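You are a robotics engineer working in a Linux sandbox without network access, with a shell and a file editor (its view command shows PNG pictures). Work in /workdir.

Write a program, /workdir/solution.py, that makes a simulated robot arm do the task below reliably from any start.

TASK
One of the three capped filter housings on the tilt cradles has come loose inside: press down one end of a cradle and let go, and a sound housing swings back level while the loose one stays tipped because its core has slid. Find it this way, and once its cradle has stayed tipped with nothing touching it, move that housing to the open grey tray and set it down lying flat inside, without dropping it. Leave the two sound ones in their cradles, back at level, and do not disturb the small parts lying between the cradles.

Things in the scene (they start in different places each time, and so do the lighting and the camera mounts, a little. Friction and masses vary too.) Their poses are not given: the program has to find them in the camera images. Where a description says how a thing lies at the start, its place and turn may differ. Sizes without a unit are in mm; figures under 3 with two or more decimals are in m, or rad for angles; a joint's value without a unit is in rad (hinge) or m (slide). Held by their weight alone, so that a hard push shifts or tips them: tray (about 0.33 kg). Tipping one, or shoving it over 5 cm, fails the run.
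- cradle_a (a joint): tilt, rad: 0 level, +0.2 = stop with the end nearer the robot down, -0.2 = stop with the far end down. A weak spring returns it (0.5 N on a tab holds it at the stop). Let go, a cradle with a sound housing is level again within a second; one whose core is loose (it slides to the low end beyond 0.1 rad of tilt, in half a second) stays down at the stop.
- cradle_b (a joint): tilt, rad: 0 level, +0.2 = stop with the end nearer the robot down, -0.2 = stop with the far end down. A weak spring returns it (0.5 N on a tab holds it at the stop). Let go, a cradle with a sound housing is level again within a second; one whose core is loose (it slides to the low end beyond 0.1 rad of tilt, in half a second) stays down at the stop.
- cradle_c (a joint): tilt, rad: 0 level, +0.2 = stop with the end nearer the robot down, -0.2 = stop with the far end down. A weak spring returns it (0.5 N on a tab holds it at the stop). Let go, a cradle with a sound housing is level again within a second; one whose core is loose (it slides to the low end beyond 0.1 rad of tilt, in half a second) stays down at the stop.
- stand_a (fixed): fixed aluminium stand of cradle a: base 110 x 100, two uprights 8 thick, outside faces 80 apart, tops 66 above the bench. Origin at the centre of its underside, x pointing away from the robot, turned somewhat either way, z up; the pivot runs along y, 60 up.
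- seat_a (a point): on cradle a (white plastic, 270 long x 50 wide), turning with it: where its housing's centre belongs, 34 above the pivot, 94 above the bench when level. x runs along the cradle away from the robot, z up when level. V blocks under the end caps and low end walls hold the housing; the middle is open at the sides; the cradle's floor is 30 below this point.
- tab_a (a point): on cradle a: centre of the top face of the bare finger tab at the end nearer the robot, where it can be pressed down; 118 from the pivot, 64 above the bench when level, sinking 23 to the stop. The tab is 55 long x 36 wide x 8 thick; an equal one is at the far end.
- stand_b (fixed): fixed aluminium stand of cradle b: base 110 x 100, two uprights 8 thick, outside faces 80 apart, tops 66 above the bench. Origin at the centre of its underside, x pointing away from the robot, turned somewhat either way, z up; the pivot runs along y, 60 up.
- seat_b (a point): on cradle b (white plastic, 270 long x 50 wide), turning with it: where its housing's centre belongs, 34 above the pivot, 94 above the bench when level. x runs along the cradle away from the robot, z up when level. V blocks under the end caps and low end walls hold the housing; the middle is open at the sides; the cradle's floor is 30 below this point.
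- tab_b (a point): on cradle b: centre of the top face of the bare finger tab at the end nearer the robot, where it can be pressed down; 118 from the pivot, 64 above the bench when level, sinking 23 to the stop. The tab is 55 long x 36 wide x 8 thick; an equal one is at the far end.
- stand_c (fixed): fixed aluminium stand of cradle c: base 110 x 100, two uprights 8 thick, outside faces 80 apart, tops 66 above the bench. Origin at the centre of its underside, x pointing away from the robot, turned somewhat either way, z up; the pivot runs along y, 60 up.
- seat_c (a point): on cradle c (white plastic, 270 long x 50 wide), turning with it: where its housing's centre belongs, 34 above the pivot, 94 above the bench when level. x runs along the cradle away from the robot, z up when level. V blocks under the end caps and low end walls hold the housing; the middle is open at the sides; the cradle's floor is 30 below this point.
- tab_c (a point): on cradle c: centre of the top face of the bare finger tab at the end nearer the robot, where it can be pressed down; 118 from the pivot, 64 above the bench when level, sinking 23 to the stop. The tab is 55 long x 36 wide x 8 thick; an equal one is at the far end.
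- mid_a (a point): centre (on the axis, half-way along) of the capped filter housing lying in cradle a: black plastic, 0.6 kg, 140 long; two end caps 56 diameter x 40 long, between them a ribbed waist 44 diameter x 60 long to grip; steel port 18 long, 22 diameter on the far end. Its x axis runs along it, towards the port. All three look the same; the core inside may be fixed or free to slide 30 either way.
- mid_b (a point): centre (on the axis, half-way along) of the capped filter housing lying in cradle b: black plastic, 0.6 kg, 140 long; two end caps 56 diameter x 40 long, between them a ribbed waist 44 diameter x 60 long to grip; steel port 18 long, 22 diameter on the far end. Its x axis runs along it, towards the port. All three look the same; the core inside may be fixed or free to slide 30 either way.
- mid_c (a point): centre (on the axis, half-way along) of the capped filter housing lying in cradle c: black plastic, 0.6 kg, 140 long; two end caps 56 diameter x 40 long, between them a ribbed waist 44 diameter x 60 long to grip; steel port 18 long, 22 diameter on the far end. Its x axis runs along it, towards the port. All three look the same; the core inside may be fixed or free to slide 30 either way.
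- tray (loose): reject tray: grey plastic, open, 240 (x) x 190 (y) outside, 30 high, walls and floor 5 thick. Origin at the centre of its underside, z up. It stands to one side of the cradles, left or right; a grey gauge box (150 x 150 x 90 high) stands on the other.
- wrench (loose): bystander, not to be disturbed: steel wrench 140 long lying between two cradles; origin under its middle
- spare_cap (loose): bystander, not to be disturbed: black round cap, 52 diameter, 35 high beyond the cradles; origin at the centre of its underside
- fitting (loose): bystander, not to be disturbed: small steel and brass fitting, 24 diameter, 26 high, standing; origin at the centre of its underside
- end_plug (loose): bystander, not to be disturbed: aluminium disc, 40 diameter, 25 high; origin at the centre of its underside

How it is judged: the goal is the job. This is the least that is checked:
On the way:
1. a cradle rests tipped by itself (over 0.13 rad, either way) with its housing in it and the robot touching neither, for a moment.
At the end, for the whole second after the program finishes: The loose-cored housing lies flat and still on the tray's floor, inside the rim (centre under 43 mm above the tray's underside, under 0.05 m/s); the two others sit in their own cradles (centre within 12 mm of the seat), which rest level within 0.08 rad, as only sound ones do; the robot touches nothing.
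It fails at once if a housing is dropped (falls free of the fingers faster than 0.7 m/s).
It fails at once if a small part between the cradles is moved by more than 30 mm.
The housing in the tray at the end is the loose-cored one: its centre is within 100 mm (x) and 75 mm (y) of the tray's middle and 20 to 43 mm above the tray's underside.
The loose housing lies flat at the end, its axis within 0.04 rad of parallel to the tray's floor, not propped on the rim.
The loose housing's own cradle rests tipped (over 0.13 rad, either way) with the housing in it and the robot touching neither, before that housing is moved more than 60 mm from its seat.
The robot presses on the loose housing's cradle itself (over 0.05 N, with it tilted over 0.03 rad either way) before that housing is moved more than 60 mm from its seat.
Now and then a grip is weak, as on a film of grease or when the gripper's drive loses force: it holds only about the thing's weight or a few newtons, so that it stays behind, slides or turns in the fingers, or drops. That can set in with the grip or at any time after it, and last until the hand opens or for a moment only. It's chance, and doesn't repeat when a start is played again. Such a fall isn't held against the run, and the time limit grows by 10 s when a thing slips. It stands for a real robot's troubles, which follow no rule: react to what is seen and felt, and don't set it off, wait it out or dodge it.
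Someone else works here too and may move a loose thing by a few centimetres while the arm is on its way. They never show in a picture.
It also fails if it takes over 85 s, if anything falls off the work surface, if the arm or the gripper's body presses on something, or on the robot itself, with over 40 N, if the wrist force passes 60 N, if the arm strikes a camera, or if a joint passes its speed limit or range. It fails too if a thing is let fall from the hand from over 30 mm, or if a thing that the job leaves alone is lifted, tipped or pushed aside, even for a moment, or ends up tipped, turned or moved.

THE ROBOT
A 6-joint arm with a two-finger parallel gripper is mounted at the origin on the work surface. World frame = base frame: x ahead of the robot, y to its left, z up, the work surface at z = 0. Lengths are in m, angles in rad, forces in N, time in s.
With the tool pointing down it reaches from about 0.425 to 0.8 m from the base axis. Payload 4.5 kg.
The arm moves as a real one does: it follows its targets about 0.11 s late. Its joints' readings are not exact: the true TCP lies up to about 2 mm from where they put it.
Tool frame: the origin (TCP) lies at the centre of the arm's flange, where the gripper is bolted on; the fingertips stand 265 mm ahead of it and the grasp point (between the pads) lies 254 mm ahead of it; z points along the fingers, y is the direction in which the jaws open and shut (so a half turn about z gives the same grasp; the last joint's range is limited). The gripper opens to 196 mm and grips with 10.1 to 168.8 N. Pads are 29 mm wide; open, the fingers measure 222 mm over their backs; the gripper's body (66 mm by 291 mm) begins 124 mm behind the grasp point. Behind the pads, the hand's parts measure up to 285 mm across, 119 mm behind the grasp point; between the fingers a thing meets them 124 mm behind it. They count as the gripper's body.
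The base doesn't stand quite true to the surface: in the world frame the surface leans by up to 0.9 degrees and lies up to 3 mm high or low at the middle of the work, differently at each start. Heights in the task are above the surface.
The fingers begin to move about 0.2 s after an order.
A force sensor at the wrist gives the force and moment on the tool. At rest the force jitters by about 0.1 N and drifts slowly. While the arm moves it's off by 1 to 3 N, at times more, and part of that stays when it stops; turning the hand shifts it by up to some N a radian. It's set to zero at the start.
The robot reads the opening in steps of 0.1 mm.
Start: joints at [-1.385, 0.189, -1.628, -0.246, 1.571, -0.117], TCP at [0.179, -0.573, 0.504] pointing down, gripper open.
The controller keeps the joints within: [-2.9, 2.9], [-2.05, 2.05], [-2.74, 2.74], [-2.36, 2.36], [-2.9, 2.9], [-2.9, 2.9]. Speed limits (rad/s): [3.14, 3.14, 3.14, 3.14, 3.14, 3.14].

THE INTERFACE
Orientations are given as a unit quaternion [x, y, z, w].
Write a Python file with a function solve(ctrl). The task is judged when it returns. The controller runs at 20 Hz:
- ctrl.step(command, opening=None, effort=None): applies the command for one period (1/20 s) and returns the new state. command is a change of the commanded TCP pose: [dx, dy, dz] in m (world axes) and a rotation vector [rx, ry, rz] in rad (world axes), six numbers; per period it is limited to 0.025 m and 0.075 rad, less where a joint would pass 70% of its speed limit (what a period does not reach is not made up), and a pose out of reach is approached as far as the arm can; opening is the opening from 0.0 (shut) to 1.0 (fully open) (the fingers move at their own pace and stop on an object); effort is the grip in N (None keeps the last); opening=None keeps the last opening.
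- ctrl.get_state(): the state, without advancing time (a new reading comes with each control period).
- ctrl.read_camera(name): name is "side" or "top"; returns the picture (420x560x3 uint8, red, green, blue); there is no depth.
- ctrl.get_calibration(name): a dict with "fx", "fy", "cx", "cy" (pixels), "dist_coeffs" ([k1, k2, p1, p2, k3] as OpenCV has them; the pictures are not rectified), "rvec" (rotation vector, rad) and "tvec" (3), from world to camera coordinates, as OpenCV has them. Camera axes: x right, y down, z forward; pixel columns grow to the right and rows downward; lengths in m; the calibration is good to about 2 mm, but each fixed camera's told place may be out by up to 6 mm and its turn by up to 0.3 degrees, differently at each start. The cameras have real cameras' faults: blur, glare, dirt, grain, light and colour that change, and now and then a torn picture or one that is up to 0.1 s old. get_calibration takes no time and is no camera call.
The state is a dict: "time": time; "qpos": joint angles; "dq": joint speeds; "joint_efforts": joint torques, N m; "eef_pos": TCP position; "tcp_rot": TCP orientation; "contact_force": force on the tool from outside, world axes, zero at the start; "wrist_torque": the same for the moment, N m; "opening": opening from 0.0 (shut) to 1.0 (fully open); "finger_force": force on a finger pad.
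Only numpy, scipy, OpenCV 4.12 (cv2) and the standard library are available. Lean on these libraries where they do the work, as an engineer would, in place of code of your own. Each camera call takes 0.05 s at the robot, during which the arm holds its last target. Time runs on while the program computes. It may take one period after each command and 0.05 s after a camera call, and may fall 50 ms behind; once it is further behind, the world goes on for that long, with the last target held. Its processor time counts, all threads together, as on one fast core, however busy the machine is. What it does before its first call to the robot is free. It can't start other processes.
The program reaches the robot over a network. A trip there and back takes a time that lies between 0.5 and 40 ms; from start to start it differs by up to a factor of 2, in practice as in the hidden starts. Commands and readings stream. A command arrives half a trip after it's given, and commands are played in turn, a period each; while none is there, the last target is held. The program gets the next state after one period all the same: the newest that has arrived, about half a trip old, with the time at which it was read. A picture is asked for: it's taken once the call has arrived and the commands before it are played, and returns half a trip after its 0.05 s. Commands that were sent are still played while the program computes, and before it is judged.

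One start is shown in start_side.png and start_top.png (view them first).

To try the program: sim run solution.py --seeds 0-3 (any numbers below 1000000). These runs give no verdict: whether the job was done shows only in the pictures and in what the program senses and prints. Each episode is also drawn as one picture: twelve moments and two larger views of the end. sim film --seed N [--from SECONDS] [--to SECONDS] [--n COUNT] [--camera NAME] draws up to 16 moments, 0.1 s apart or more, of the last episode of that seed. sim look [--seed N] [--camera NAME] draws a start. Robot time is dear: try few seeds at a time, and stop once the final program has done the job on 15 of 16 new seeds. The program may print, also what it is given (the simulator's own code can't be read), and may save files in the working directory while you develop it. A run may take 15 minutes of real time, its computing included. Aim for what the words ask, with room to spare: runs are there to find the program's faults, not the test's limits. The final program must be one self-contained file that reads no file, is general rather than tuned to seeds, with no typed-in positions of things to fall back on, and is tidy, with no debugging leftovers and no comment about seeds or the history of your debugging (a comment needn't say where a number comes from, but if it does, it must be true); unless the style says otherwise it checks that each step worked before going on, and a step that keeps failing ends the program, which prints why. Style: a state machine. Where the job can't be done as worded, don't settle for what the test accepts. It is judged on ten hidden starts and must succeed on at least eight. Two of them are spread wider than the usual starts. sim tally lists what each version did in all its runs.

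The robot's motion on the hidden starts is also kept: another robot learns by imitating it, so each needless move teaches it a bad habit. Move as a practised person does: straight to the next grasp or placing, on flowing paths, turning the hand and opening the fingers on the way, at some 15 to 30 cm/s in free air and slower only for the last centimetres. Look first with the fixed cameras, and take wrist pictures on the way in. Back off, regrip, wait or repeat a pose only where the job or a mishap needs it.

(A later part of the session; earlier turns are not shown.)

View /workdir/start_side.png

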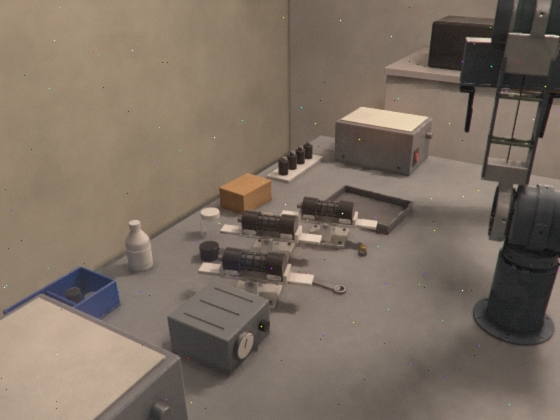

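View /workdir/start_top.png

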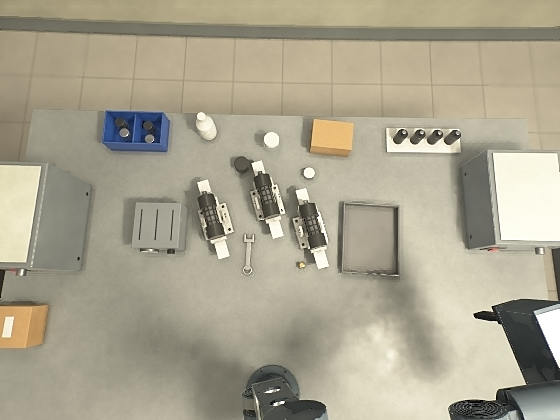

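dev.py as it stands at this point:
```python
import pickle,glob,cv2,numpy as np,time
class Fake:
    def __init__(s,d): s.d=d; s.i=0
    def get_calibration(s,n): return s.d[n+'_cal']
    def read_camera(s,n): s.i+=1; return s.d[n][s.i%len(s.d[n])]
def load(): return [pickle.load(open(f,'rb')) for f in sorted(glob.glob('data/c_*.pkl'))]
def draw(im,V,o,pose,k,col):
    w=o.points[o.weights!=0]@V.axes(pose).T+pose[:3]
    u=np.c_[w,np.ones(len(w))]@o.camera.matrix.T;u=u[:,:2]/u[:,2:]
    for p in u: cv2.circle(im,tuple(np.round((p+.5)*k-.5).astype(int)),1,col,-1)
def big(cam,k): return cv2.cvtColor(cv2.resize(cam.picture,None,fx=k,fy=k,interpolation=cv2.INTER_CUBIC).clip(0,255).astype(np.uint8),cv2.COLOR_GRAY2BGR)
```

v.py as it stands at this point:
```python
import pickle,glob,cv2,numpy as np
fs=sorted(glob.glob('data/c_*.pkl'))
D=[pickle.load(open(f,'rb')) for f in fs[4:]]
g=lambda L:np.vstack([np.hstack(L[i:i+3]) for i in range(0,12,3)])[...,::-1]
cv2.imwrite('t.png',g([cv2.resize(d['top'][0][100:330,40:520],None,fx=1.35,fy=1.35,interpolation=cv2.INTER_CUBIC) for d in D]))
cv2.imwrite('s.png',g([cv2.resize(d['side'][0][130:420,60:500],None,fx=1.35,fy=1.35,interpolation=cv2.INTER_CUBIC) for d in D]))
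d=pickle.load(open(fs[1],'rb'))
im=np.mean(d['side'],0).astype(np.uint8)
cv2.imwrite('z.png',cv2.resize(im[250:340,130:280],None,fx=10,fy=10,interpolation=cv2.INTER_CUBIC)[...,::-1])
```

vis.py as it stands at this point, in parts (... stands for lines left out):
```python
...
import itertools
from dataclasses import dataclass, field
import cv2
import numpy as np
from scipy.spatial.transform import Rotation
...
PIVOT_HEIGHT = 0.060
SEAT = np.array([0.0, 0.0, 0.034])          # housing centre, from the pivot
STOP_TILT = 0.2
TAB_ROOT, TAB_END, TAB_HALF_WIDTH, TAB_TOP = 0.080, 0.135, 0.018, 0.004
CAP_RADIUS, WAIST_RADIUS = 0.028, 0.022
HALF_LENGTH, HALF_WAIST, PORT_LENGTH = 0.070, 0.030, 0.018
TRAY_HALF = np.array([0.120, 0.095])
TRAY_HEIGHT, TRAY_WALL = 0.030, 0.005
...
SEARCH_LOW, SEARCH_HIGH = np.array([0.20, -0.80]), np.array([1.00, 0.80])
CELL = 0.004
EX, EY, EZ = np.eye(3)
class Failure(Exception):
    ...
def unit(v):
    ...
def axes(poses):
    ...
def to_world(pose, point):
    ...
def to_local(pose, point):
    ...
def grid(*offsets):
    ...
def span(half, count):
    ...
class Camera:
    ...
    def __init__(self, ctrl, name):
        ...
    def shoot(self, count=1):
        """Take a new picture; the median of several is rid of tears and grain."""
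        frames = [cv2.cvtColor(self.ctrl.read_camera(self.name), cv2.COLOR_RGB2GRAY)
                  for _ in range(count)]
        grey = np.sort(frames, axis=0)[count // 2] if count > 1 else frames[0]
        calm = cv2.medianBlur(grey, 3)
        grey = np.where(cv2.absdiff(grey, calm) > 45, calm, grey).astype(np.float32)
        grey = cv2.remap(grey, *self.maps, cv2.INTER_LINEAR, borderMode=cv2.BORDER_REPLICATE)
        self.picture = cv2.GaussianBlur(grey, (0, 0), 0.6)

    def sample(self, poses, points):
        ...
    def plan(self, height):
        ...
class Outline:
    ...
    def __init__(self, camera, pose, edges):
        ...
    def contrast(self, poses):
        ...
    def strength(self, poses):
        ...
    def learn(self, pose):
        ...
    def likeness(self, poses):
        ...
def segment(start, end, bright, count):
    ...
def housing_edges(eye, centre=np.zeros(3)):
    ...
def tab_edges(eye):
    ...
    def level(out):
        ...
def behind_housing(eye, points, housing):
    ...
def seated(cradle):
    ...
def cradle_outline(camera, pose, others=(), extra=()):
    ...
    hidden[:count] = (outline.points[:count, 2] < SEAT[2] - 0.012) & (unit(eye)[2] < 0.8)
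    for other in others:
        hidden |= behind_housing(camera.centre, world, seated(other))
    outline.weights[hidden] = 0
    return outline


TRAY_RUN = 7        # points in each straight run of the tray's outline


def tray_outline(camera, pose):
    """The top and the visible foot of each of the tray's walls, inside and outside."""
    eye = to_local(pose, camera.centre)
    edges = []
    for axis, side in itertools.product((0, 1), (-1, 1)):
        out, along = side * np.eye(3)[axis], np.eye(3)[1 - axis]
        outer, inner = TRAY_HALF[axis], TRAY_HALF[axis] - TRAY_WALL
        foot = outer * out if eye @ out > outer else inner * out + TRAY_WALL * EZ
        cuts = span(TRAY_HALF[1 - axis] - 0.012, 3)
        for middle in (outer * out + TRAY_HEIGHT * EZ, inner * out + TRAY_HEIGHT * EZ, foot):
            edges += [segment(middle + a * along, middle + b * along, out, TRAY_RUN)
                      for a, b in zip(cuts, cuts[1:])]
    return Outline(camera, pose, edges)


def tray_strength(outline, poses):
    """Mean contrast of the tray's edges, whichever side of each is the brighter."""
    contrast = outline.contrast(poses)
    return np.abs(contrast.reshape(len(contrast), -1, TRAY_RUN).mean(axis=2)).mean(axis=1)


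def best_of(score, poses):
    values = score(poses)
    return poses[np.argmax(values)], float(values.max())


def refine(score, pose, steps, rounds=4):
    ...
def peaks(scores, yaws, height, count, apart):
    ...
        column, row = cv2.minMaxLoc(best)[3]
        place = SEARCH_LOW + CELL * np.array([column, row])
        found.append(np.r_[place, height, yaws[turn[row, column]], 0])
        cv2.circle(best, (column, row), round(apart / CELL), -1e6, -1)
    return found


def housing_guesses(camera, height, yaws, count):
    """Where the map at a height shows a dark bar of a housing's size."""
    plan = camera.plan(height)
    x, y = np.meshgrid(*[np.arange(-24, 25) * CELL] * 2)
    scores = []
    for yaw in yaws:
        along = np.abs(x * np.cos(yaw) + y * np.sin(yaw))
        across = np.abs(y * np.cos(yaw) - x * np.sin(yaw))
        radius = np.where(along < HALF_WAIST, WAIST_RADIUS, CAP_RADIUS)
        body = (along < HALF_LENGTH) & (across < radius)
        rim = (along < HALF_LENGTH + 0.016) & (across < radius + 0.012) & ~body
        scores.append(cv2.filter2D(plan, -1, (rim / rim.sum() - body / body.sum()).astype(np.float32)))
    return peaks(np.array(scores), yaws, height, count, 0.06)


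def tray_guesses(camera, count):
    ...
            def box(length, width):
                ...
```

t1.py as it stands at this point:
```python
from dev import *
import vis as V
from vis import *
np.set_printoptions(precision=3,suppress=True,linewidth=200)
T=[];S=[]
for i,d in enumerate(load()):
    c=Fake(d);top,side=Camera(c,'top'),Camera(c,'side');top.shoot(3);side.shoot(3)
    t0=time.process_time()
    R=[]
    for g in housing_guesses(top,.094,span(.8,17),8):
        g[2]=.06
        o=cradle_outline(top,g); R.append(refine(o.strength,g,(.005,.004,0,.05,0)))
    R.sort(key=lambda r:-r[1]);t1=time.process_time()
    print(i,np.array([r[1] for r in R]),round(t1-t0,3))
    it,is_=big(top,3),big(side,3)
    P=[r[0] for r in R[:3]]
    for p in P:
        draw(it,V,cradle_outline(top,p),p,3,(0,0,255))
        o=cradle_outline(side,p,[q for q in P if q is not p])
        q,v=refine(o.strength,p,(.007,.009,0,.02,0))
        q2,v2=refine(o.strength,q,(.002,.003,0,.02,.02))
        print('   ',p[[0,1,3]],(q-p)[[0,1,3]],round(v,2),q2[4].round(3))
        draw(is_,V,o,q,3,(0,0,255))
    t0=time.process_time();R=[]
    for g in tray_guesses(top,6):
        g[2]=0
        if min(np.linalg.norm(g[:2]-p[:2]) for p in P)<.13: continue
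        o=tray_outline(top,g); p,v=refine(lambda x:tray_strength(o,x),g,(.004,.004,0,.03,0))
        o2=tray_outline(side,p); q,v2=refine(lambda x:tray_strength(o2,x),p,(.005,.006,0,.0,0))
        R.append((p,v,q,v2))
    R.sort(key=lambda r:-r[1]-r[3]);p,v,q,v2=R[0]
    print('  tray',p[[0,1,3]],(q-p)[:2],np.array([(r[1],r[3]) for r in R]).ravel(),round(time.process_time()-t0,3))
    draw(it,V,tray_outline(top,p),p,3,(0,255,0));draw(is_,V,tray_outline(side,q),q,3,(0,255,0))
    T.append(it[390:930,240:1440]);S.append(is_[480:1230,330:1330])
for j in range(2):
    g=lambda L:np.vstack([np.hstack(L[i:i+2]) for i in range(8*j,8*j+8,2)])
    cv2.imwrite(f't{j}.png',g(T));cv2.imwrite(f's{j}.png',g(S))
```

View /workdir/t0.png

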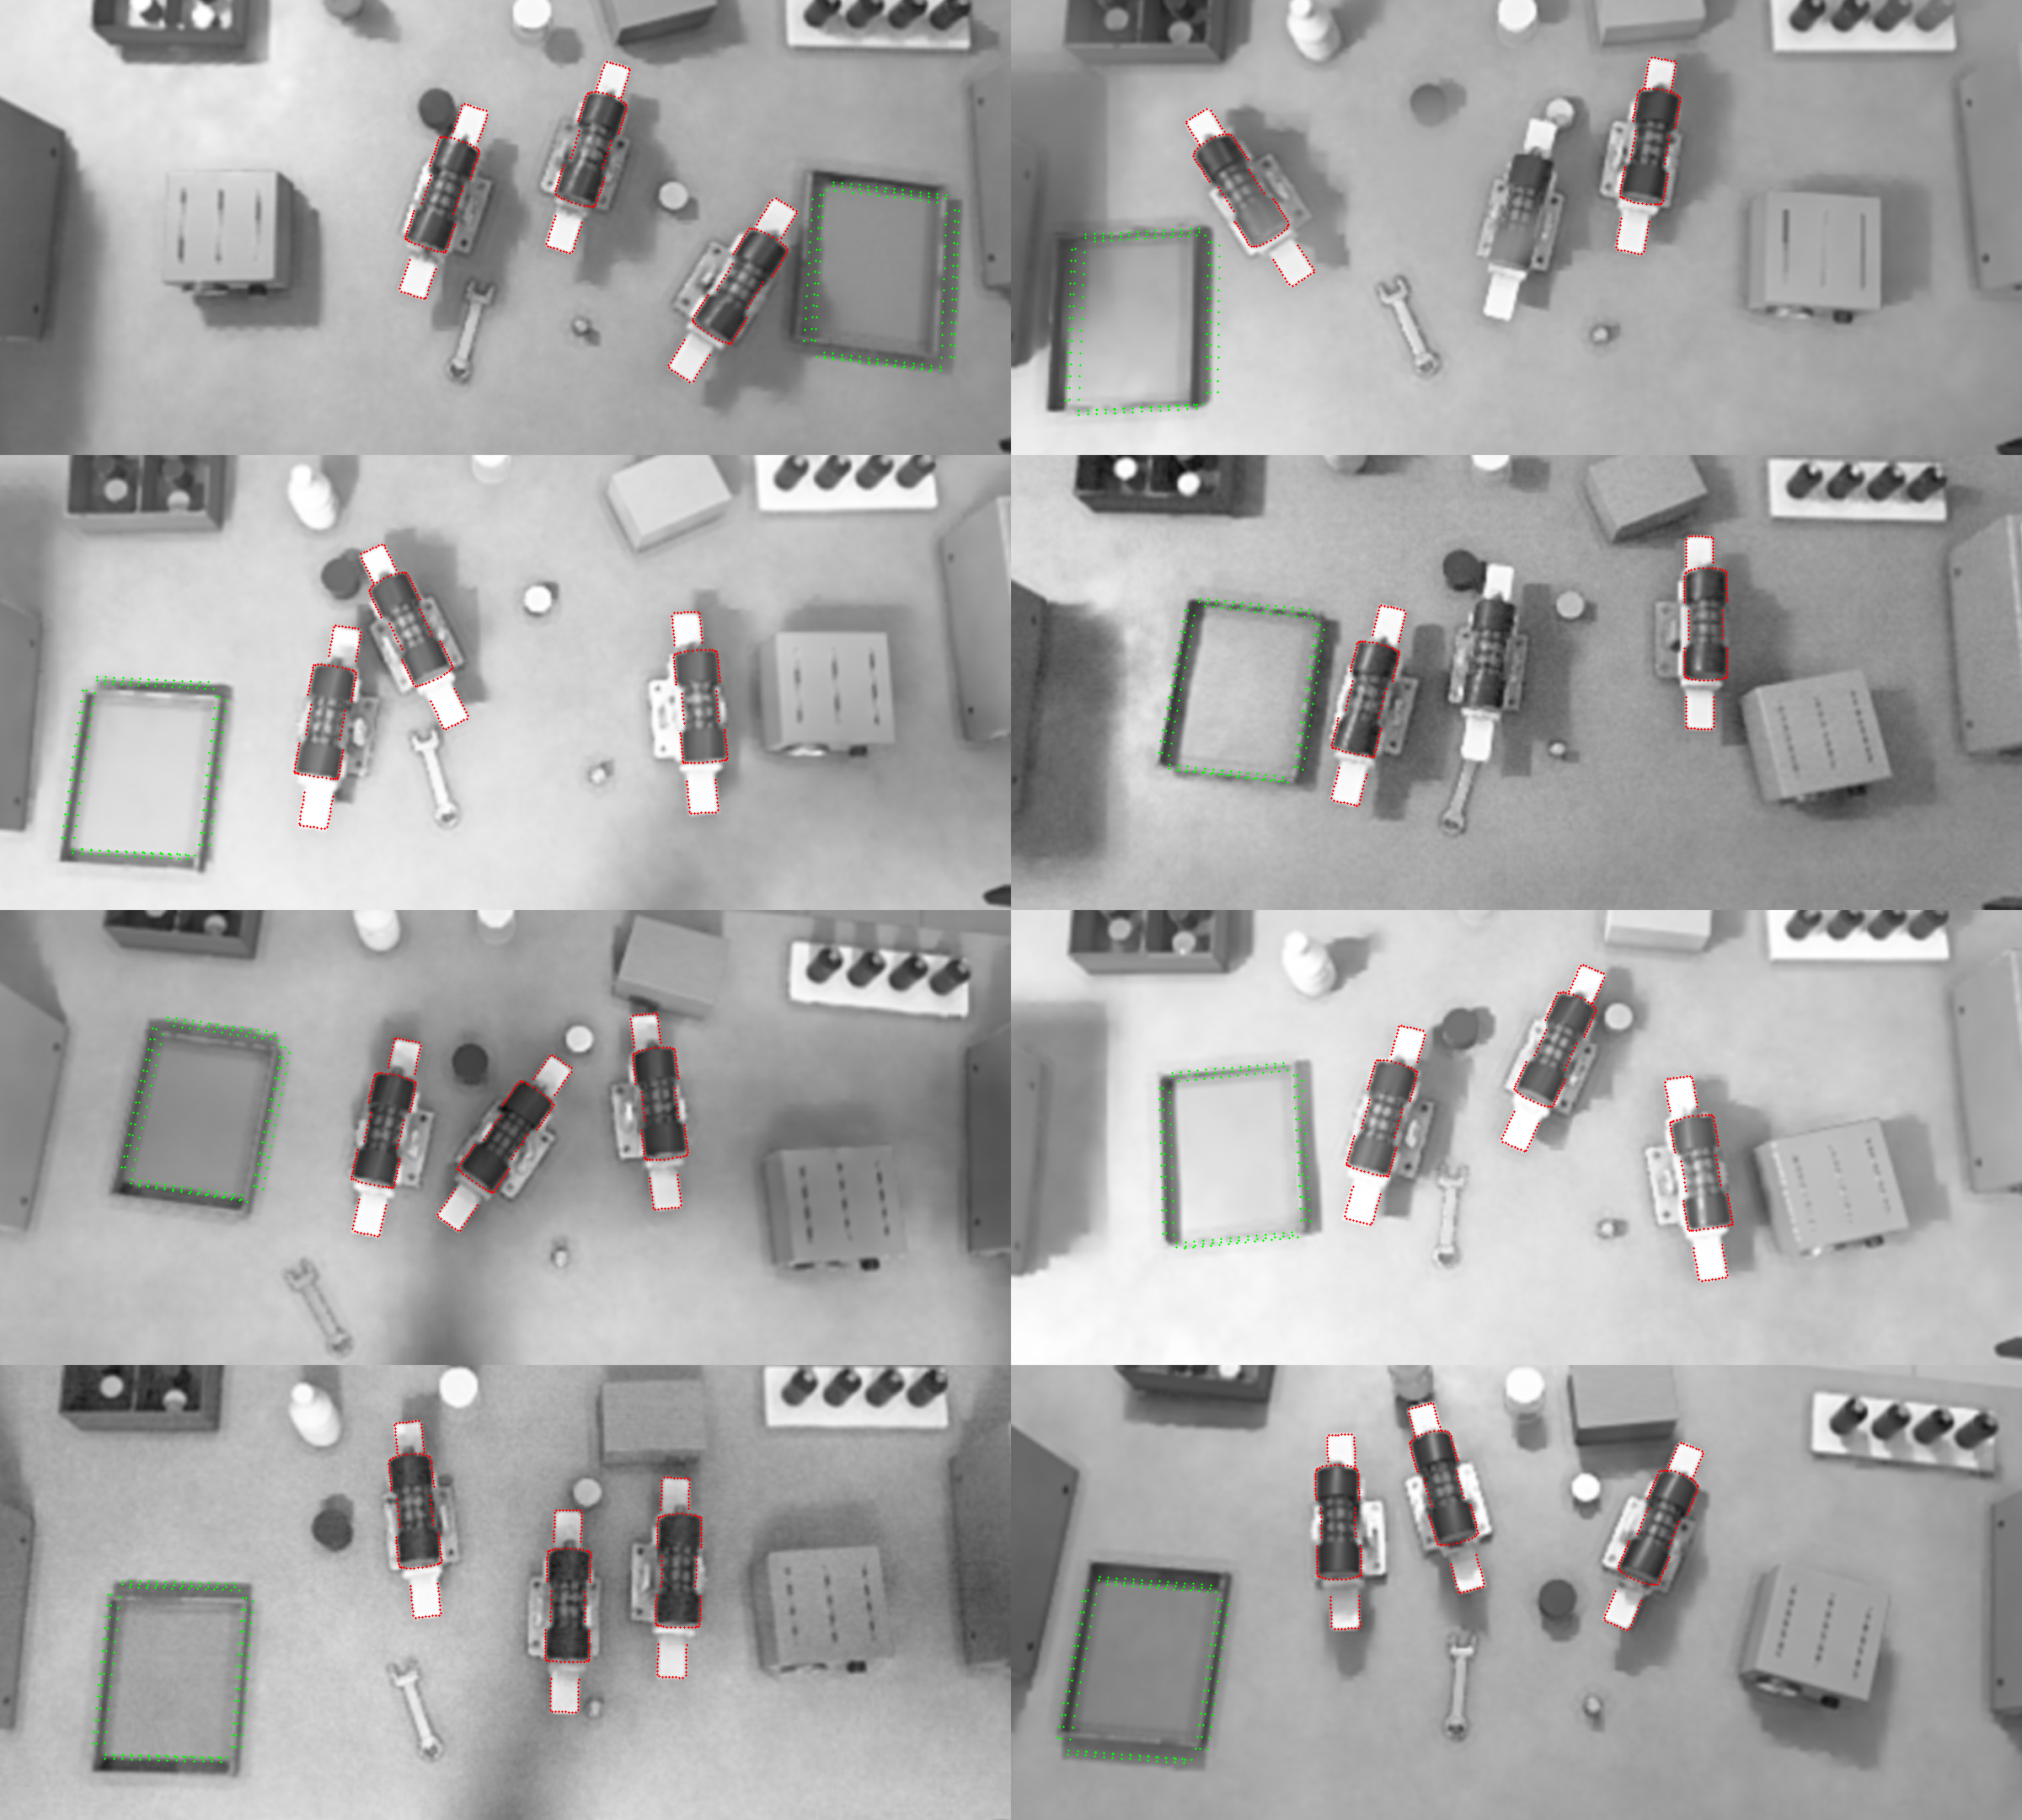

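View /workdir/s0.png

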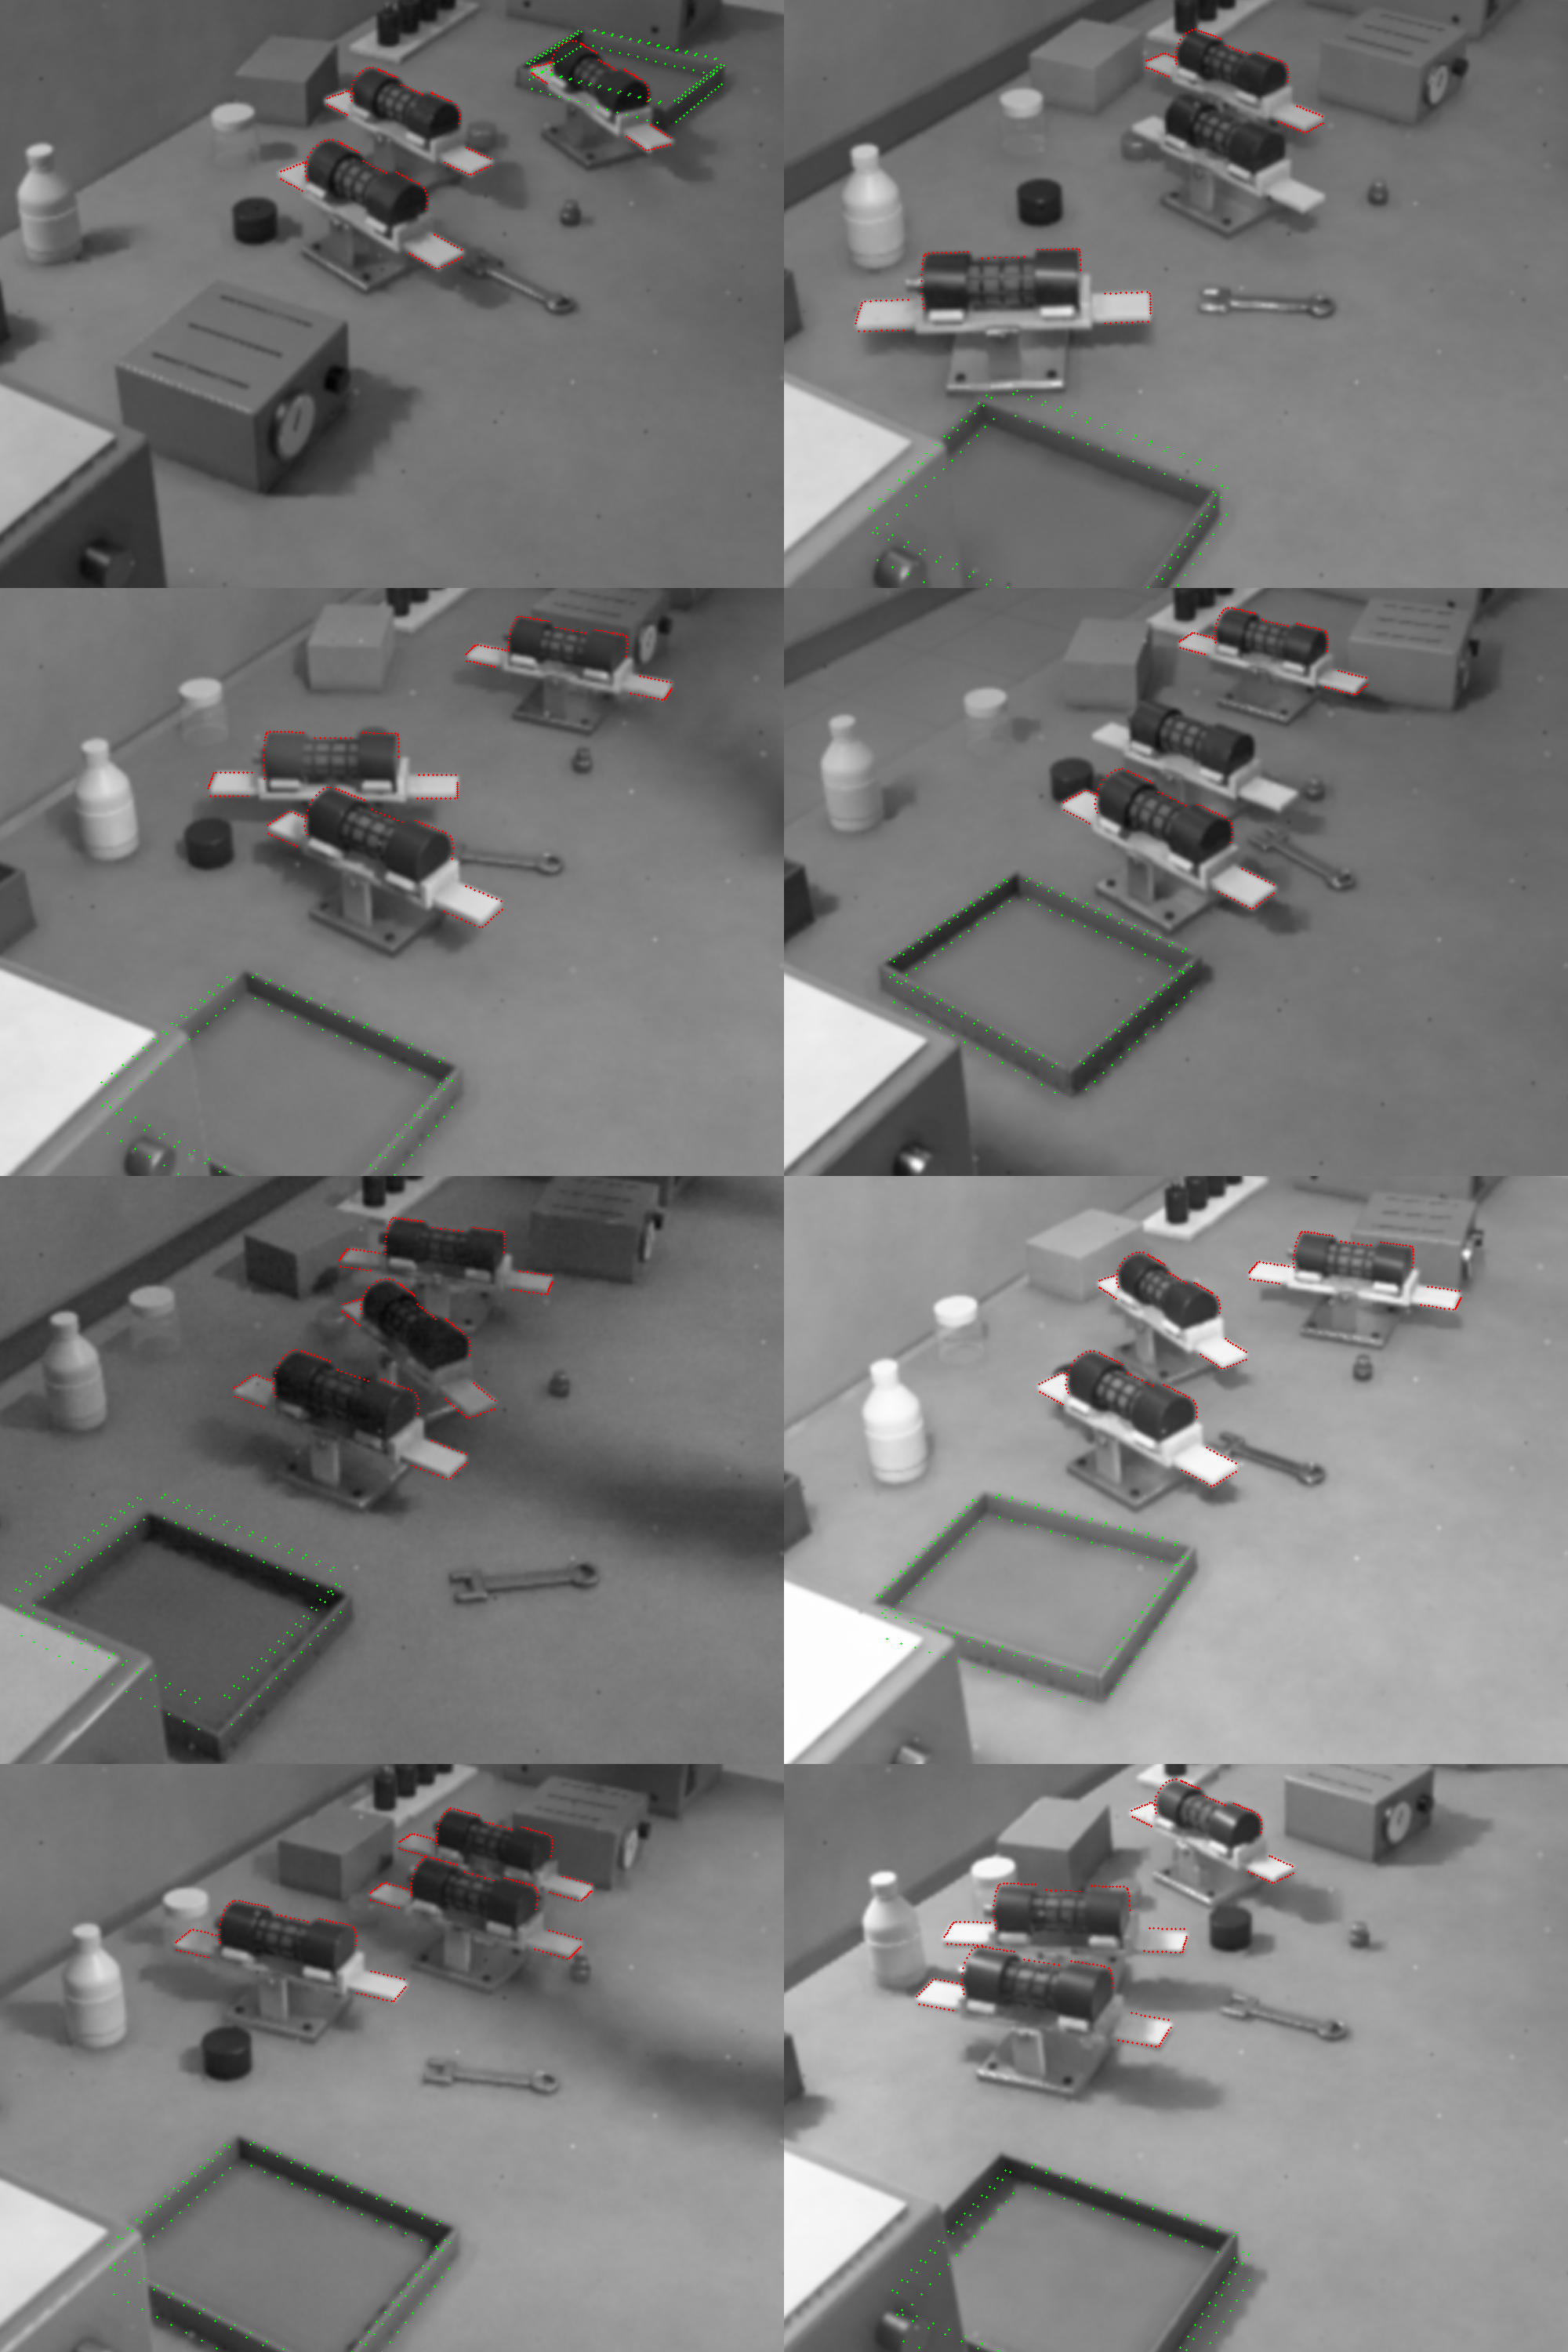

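```bash
cd /workdir; cat > v.py <<'E'
from dev import *
from vis import *
P=[(.484,-.509),(.439,.486),(.451,.495),(.549,.363),(.565,.425),(.534,.374),(.452,.432),(.395,.496),(.41,.53),(.597,-.374),(.534,.368),(.441,.492),(.411,-.5),(.45,-.52),(.57,-.418),(.487,-.419)]
L=[]
for d,p in zip(load(),P):
    t=Camera(Fake(d),'top');u=t.matrix@[*p,0,1];u=(u[:2]/u[2]).astype(int)
    im=np.median(d['top'],0).astype(np.uint8)[u[1]-48:u[1]+48,u[0]-48:u[0]+48]
    L.append(cv2.resize(im,None,fx=4.5,fy=4.5,interpolation=cv2.INTER_CUBIC))
cv2.imwrite('t.png',np.vstack([np.hstack(L[i:i+4]) for i in range(0,16,4)])[...,::-1])
E
python3 v.py
```

View /workdir/t.png

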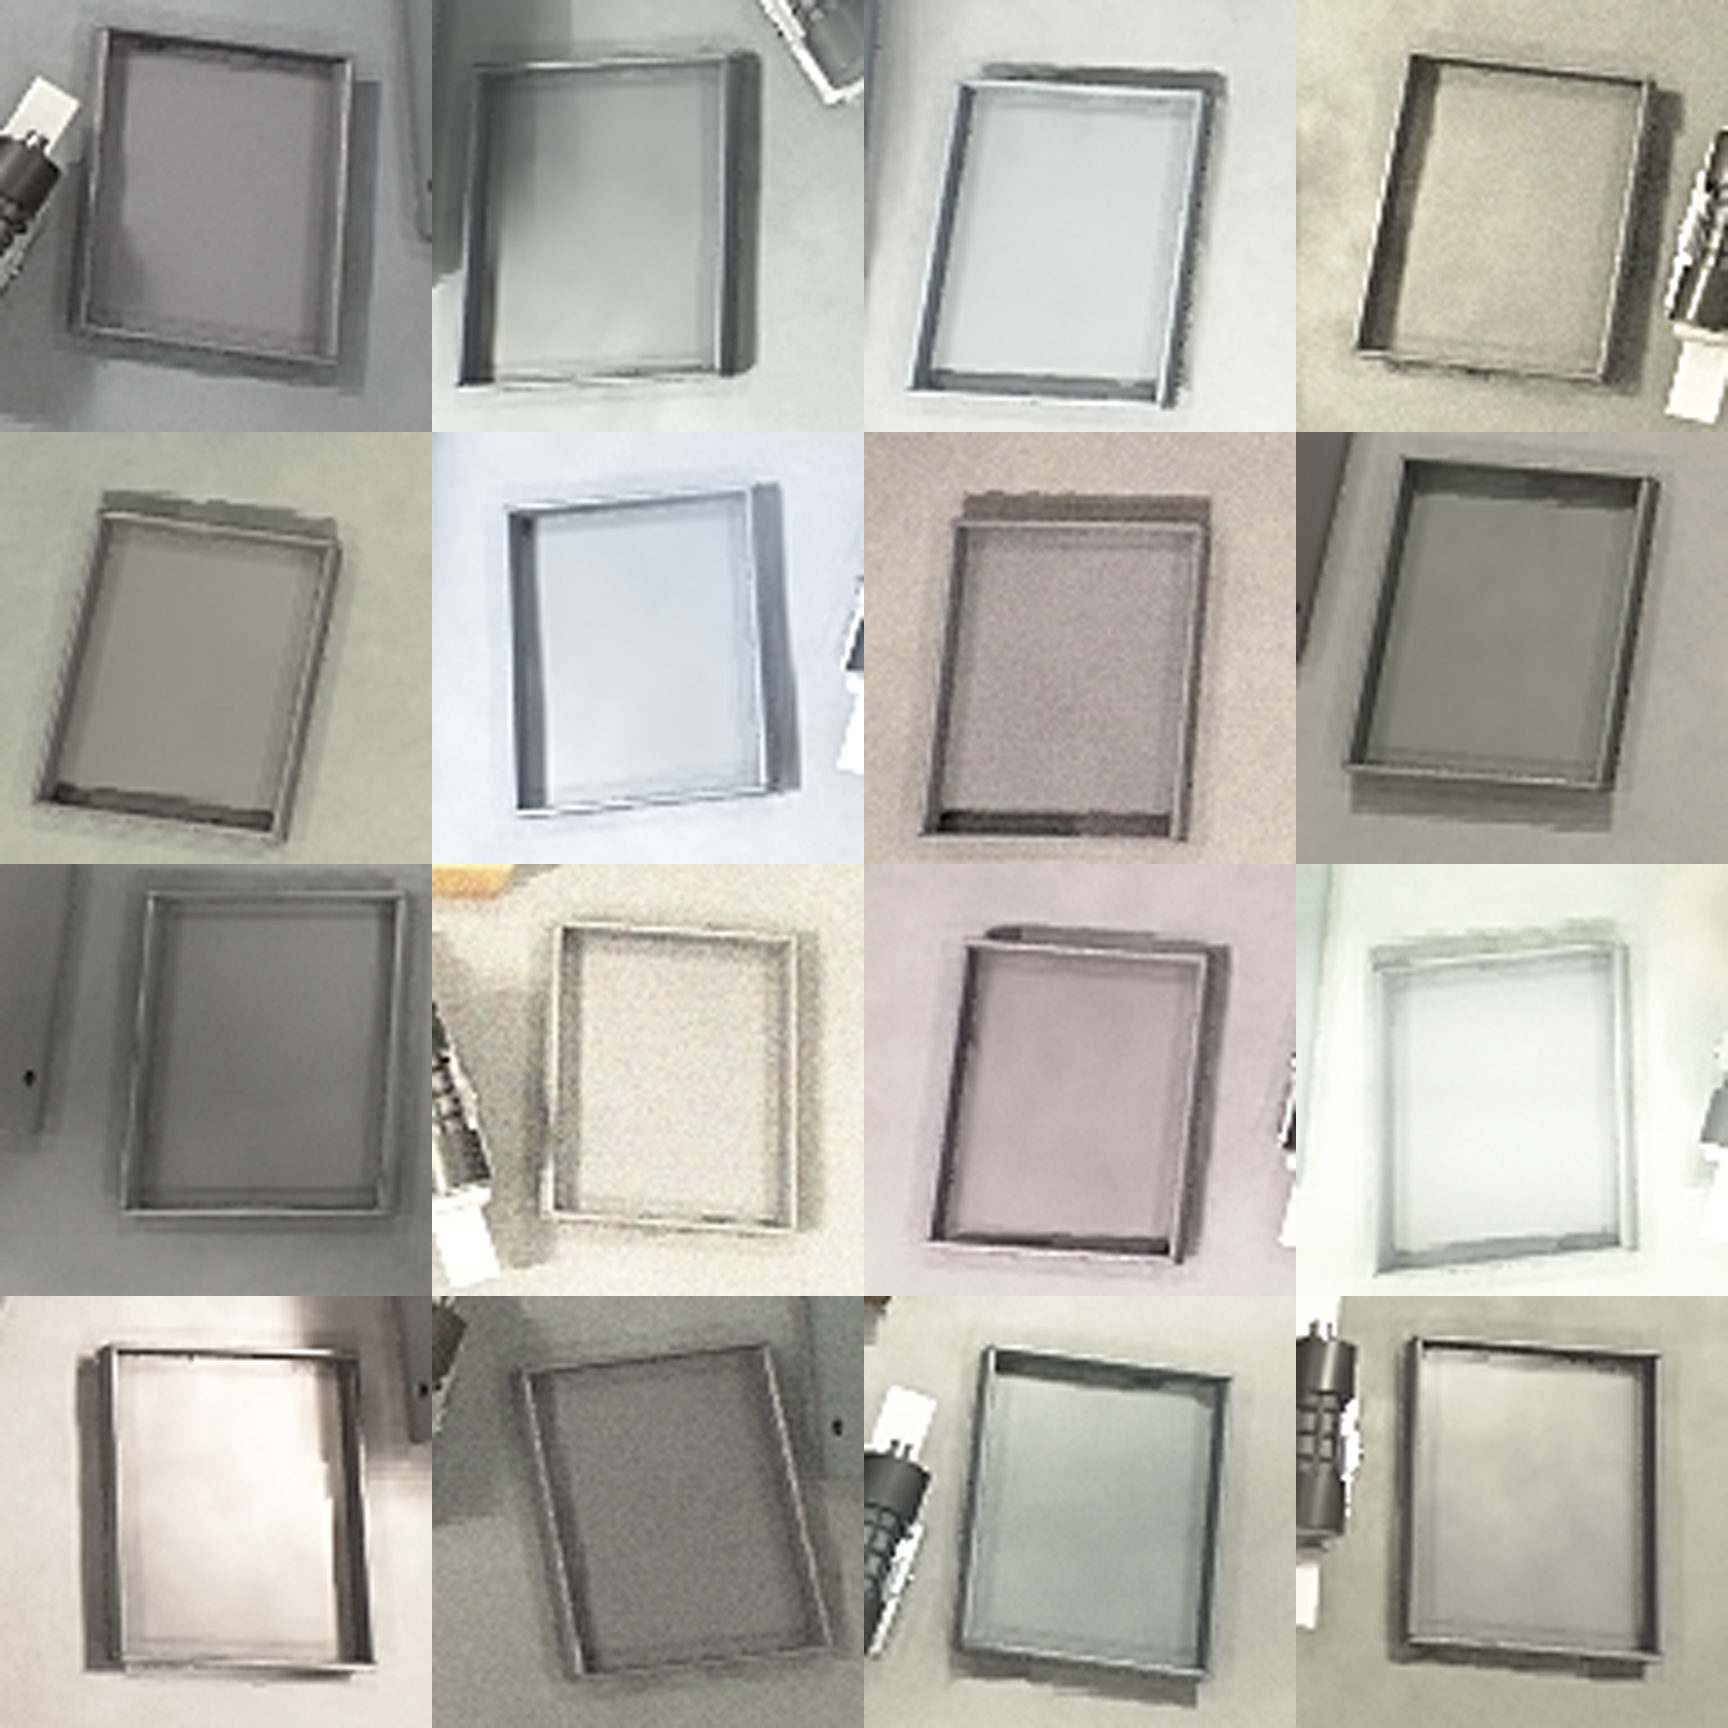

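```bash
cd /workdir; python3 - <<'E'
s=open('vis.py').read()
s=s.replace('''        calm = cv2.medianBlur(grey, 3)
        grey = np.where(cv2.absdiff(grey, calm) > 45, calm, grey).astype(np.float32)
''','''        ring = np.array([[1, 1, 1], [1, 0, 1], [1, 1, 1]], np.uint8)
        grey = np.clip(grey, cv2.erode(grey, ring), cv2.dilate(grey, ring)).astype(np.float32)
''')
a=s.index('TRAY_RUN =');b=s.index('def best_of')
s=s[:a]+'''def tray_outline(camera, pose):
    """The tray's rim and the feet of its walls, which are darker than rim, floor and bench."""
    eye = to_local(pose, camera.centre)
    from_above = unit(eye)[2] > 0.8
    edges = []
    for axis, side in itertools.product((0, 1), (-1, 1)):
        out = side * np.eye(3)[axis]
        half = (TRAY_HALF[1 - axis] - 0.01) * np.eye(3)[1 - axis]
        outer, inner = TRAY_HALF[axis] * out, (TRAY_HALF[axis] - TRAY_WALL) * out
        rim = TRAY_HEIGHT * EZ
        if eye @ out > TRAY_HALF[axis]:
            lines = [(outer + rim, -out), (inner + rim, out), (outer, out)]
        else:
            lines = [(outer + rim, -out if from_above else out), (inner + rim, out),
                     (inner + TRAY_WALL * EZ, -out)]
        edges += [segment(middle - half, middle + half, bright, 16) for middle, bright in lines]
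    return Outline(camera, pose, edges)


'''+s[b:]
a=s.index('def housing_guesses')
s=s[:a]+'''def kernel_coordinates(yaw, reach):
    """Distances along and across a yaw for the cells of a square filter kernel."""
    cells = round(reach / CELL)
    x, y = np.meshgrid(*[np.arange(-cells, cells + 1) * CELL] * 2)
    return x * np.cos(yaw) + y * np.sin(yaw), y * np.cos(yaw) - x * np.sin(yaw)


def mean_over(plan, region):
    return cv2.filter2D(plan, -1, (region / region.sum()).astype(np.float32))


def housing_guesses(camera, height, yaws, count):
    """Where the map at a height shows a dark bar of a housing's size."""
    plan = camera.plan(height)
    around = cv2.morphologyEx(plan, cv2.MORPH_CLOSE, np.ones((21, 21), np.uint8))
    dark = (around - plan) / (around + 20)
    scores = []
    for yaw in yaws:
        along, across = np.abs(kernel_coordinates(yaw, 0.092))
        radius = np.where(along < HALF_WAIST, WAIST_RADIUS, CAP_RADIUS)
        body = (along < HALF_LENGTH) & (across < radius)
        rim = (along < HALF_LENGTH + 0.016) & (across < radius + 0.012) & ~body
        scores.append(mean_over(dark, body) - 0.7 * mean_over(dark, rim))
    return peaks(np.array(scores), yaws, height, count, 0.06)


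def tray_guesses(camera, count):
    """Where the map shows four thin bright lines spaced like the tray's rim."""
    plan = camera.plan(TRAY_HEIGHT)
    ridge = plan - cv2.GaussianBlur(plan, (0, 0), 1.5)
    ridge /= np.sqrt(cv2.GaussianBlur(ridge ** 2, (0, 0), 3) + 4)
    half = TRAY_HALF - TRAY_WALL / 2
    yaws = span(0.8, 41)
    scores = []
    for yaw in yaws:
        along, across = np.abs(kernel_coordinates(yaw, 0.156))
        off_rim = np.abs(np.maximum(along - half[0], across - half[1]))
        scores.append(mean_over(ridge, np.maximum(0, 1 - off_rim / CELL)))
    return peaks(np.array(scores), yaws, 0.0, count, 0.03)
'''
open('vis.py','w').write(s)
s=open('t1.py').read()
s=s.replace("lambda x:tray_strength(o,x),g,(.004,.004,0,.03,0)","o.strength,g,(.002,.002,0,.015,0)").replace("lambda x:tray_strength(o2,x),p,(.005,.006,0,.0,0)","o2.strength,p+np.r_[np.median(DD,0),0,0,0],(.003,.004,0,.0,0)")
s=s.replace("    for p in P:\n","    DD=[]\n    for p in P:\n").replace("        q2,v2=refine(o.strength,q,","        DD.append((q-p)[:2]);q2,v2=refine(o.strength,q,").replace("(q-p)[:2],np.array","(q-p)[:2]-np.median(DD,0),np.array").replace("        print('   ',p[","        0 and print('   ',p[")
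s=s.replace("R.sort(key=lambda r:-r[1]);t1","print(np.array([r[1] for r in R]));R.sort(key=lambda r:-r[1]);t1").replace("    print(i,np.array([r[1] for r in R]),round(t1-t0,3))","    print(i,round(t1-t0,3))")
open('t1.py','w').write(s)
E
python3 t1.py
```

```text
[2.857 2.518 2.044 2.25  8.214 2.091 7.782 7.846]
0 0.827
  tray [ 0.503 -0.49  -0.109] [-0.001  0.014] [2.083 1.882 2.144 0.905 0.853 0.74  0.237 1.278 0.883 0.252 0.546 0.296] 1.195
[8.838 3.549 1.588 7.379 1.844 2.442 2.239 2.058]
1 0.767
  tray [0.415 0.513 0.038] [ 0.011 -0.003] [1.463 1.201 1.164 1.336 0.834 0.335 0.671 0.245] 1.091
[7.763 8.207 2.285 3.431 7.821 2.059 1.676 3.121]
2 0.75
  tray [ 0.431  0.5   -0.082] [ 0.007 -0.006] [2.72  2.335 1.065 0.828 0.985 0.151 0.615 0.093 0.475 0.191 0.461 0.157] 1.098
[2.836 2.466 3.214 8.569 2.287 8.346 1.833 2.314]
3 0.742
  tray [ 0.55   0.366 -0.095] [-0.002 -0.006] [1.419 3.28  1.294 1.875 1.23  1.535 1.286 0.378 0.605 0.591 0.938 0.077] 1.17
[8.551 8.286 7.98  2.236 1.492 1.781 1.661 1.411]
4 0.76
  tray [ 0.543  0.461 -0.04 ] [-0.001 -0.015] [1.064 1.932 0.889 1.131 0.834 0.29  0.625 0.211 0.367 0.382 0.127 0.235] 1.197
[7.894 2.234 7.564 3.009 1.58  2.08  2.308 7.991]
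5 0.76
  tray [0.536 0.379 0.089] [ 0.002 -0.011] [ 1.581  3.773  1.596  2.2    1.025  1.248  1.012  0.183  1.003 -0.154  0.324  0.046] 1.172
[8.271 7.965 7.926 2.284 2.409 1.728 2.116 2.232]
6 0.747
  tray [ 0.454  0.434 -0.017] [-0.003  0.005] [1.837 2.355 1.559 2.308 0.689 1.384 0.86  0.274 0.817 0.234 0.594 0.241] 1.098
[9.195 8.478 2.575 1.678 8.267 2.999 2.047 2.407]
7 0.761
  tray [0.419 0.5   0.036] [-0.006  0.002] [1.688 3.045 1.538 1.911 0.731 0.244 0.631 0.272 0.59  0.224 0.669 0.04 ] 1.072
[7.462 8.743 8.212 1.816 1.491 2.6   2.121 1.077]
8 0.762
  tray [0.437 0.48  0.025] [-0.003  0.01 ] [ 1.885  2.054  1.027  1.087  0.643  0.764  1.     0.152  0.639  0.287  0.368 -0.05 ] 1.139
[2.369 6.93  1.521 5.961 7.399 1.987 2.796 2.878]
9 0.785
  tray [ 0.599 -0.38  -0.099] [0.007 0.004] [2.92  1.774 1.244 1.822 1.335 0.959 1.31  0.691 1.185 0.585 1.009 0.249] 1.137
[8.008 8.441 3.972 2.102 8.739 1.975 1.666 2.295]
10 0.754
  tray [ 0.517  0.371 -0.046] [ 0.002 -0.01 ] [2.859 2.498 0.709 1.308 1.078 0.214 0.972 0.159 0.923 0.154 0.414 0.603] 1.177
[6.207 5.925 2.552 5.418 1.737 1.474 1.783 1.421]
11 0.813
  tray [0.42  0.49  0.091] [-0.002  0.007] [ 2.352  2.085  0.786  0.416 -0.311  1.391  0.645  0.277  0.509  0.207 -0.041  0.331] 1.554
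[8.671 8.533 3.584 1.734 2.075 2.569 1.925 2.291]
12 0.88
  tray [ 0.442 -0.504 -0.029] [-0.011  0.   ] [1.199 3.398 1.448 2.71  1.116 2.38  0.993 1.795 0.974 0.296 0.94  0.173] 1.294
[2.63  7.867 3.42  8.089 2.016 2.145 8.355 3.753]
13 0.805
  tray [ 0.43  -0.522  0.116] [-0.006  0.007] [1.828 1.067 1.88  0.915 1.448 0.84  1.087 0.342 0.912 0.202 0.701 0.155] 1.22
[8.42  8.137 2.189 2.254 8.351 3.244 1.379 2.632]
14 0.781
  tray [ 0.571 -0.421 -0.109] [-0.001  0.002] [1.984 3.394 2.255 1.733 0.558 2.671 1.005 1.133 0.855 0.21  0.625 0.255] 1.275
[8.278 7.624 2.371 8.391 2.162 2.589 2.954 1.075]
15 0.767
  tray [ 0.484 -0.422 -0.058] [0.011 0.015] [2.161 2.359 1.204 2.595 0.68  0.265 0.651 0.22  0.667 0.121 0.631 0.13 ] 1.185
```

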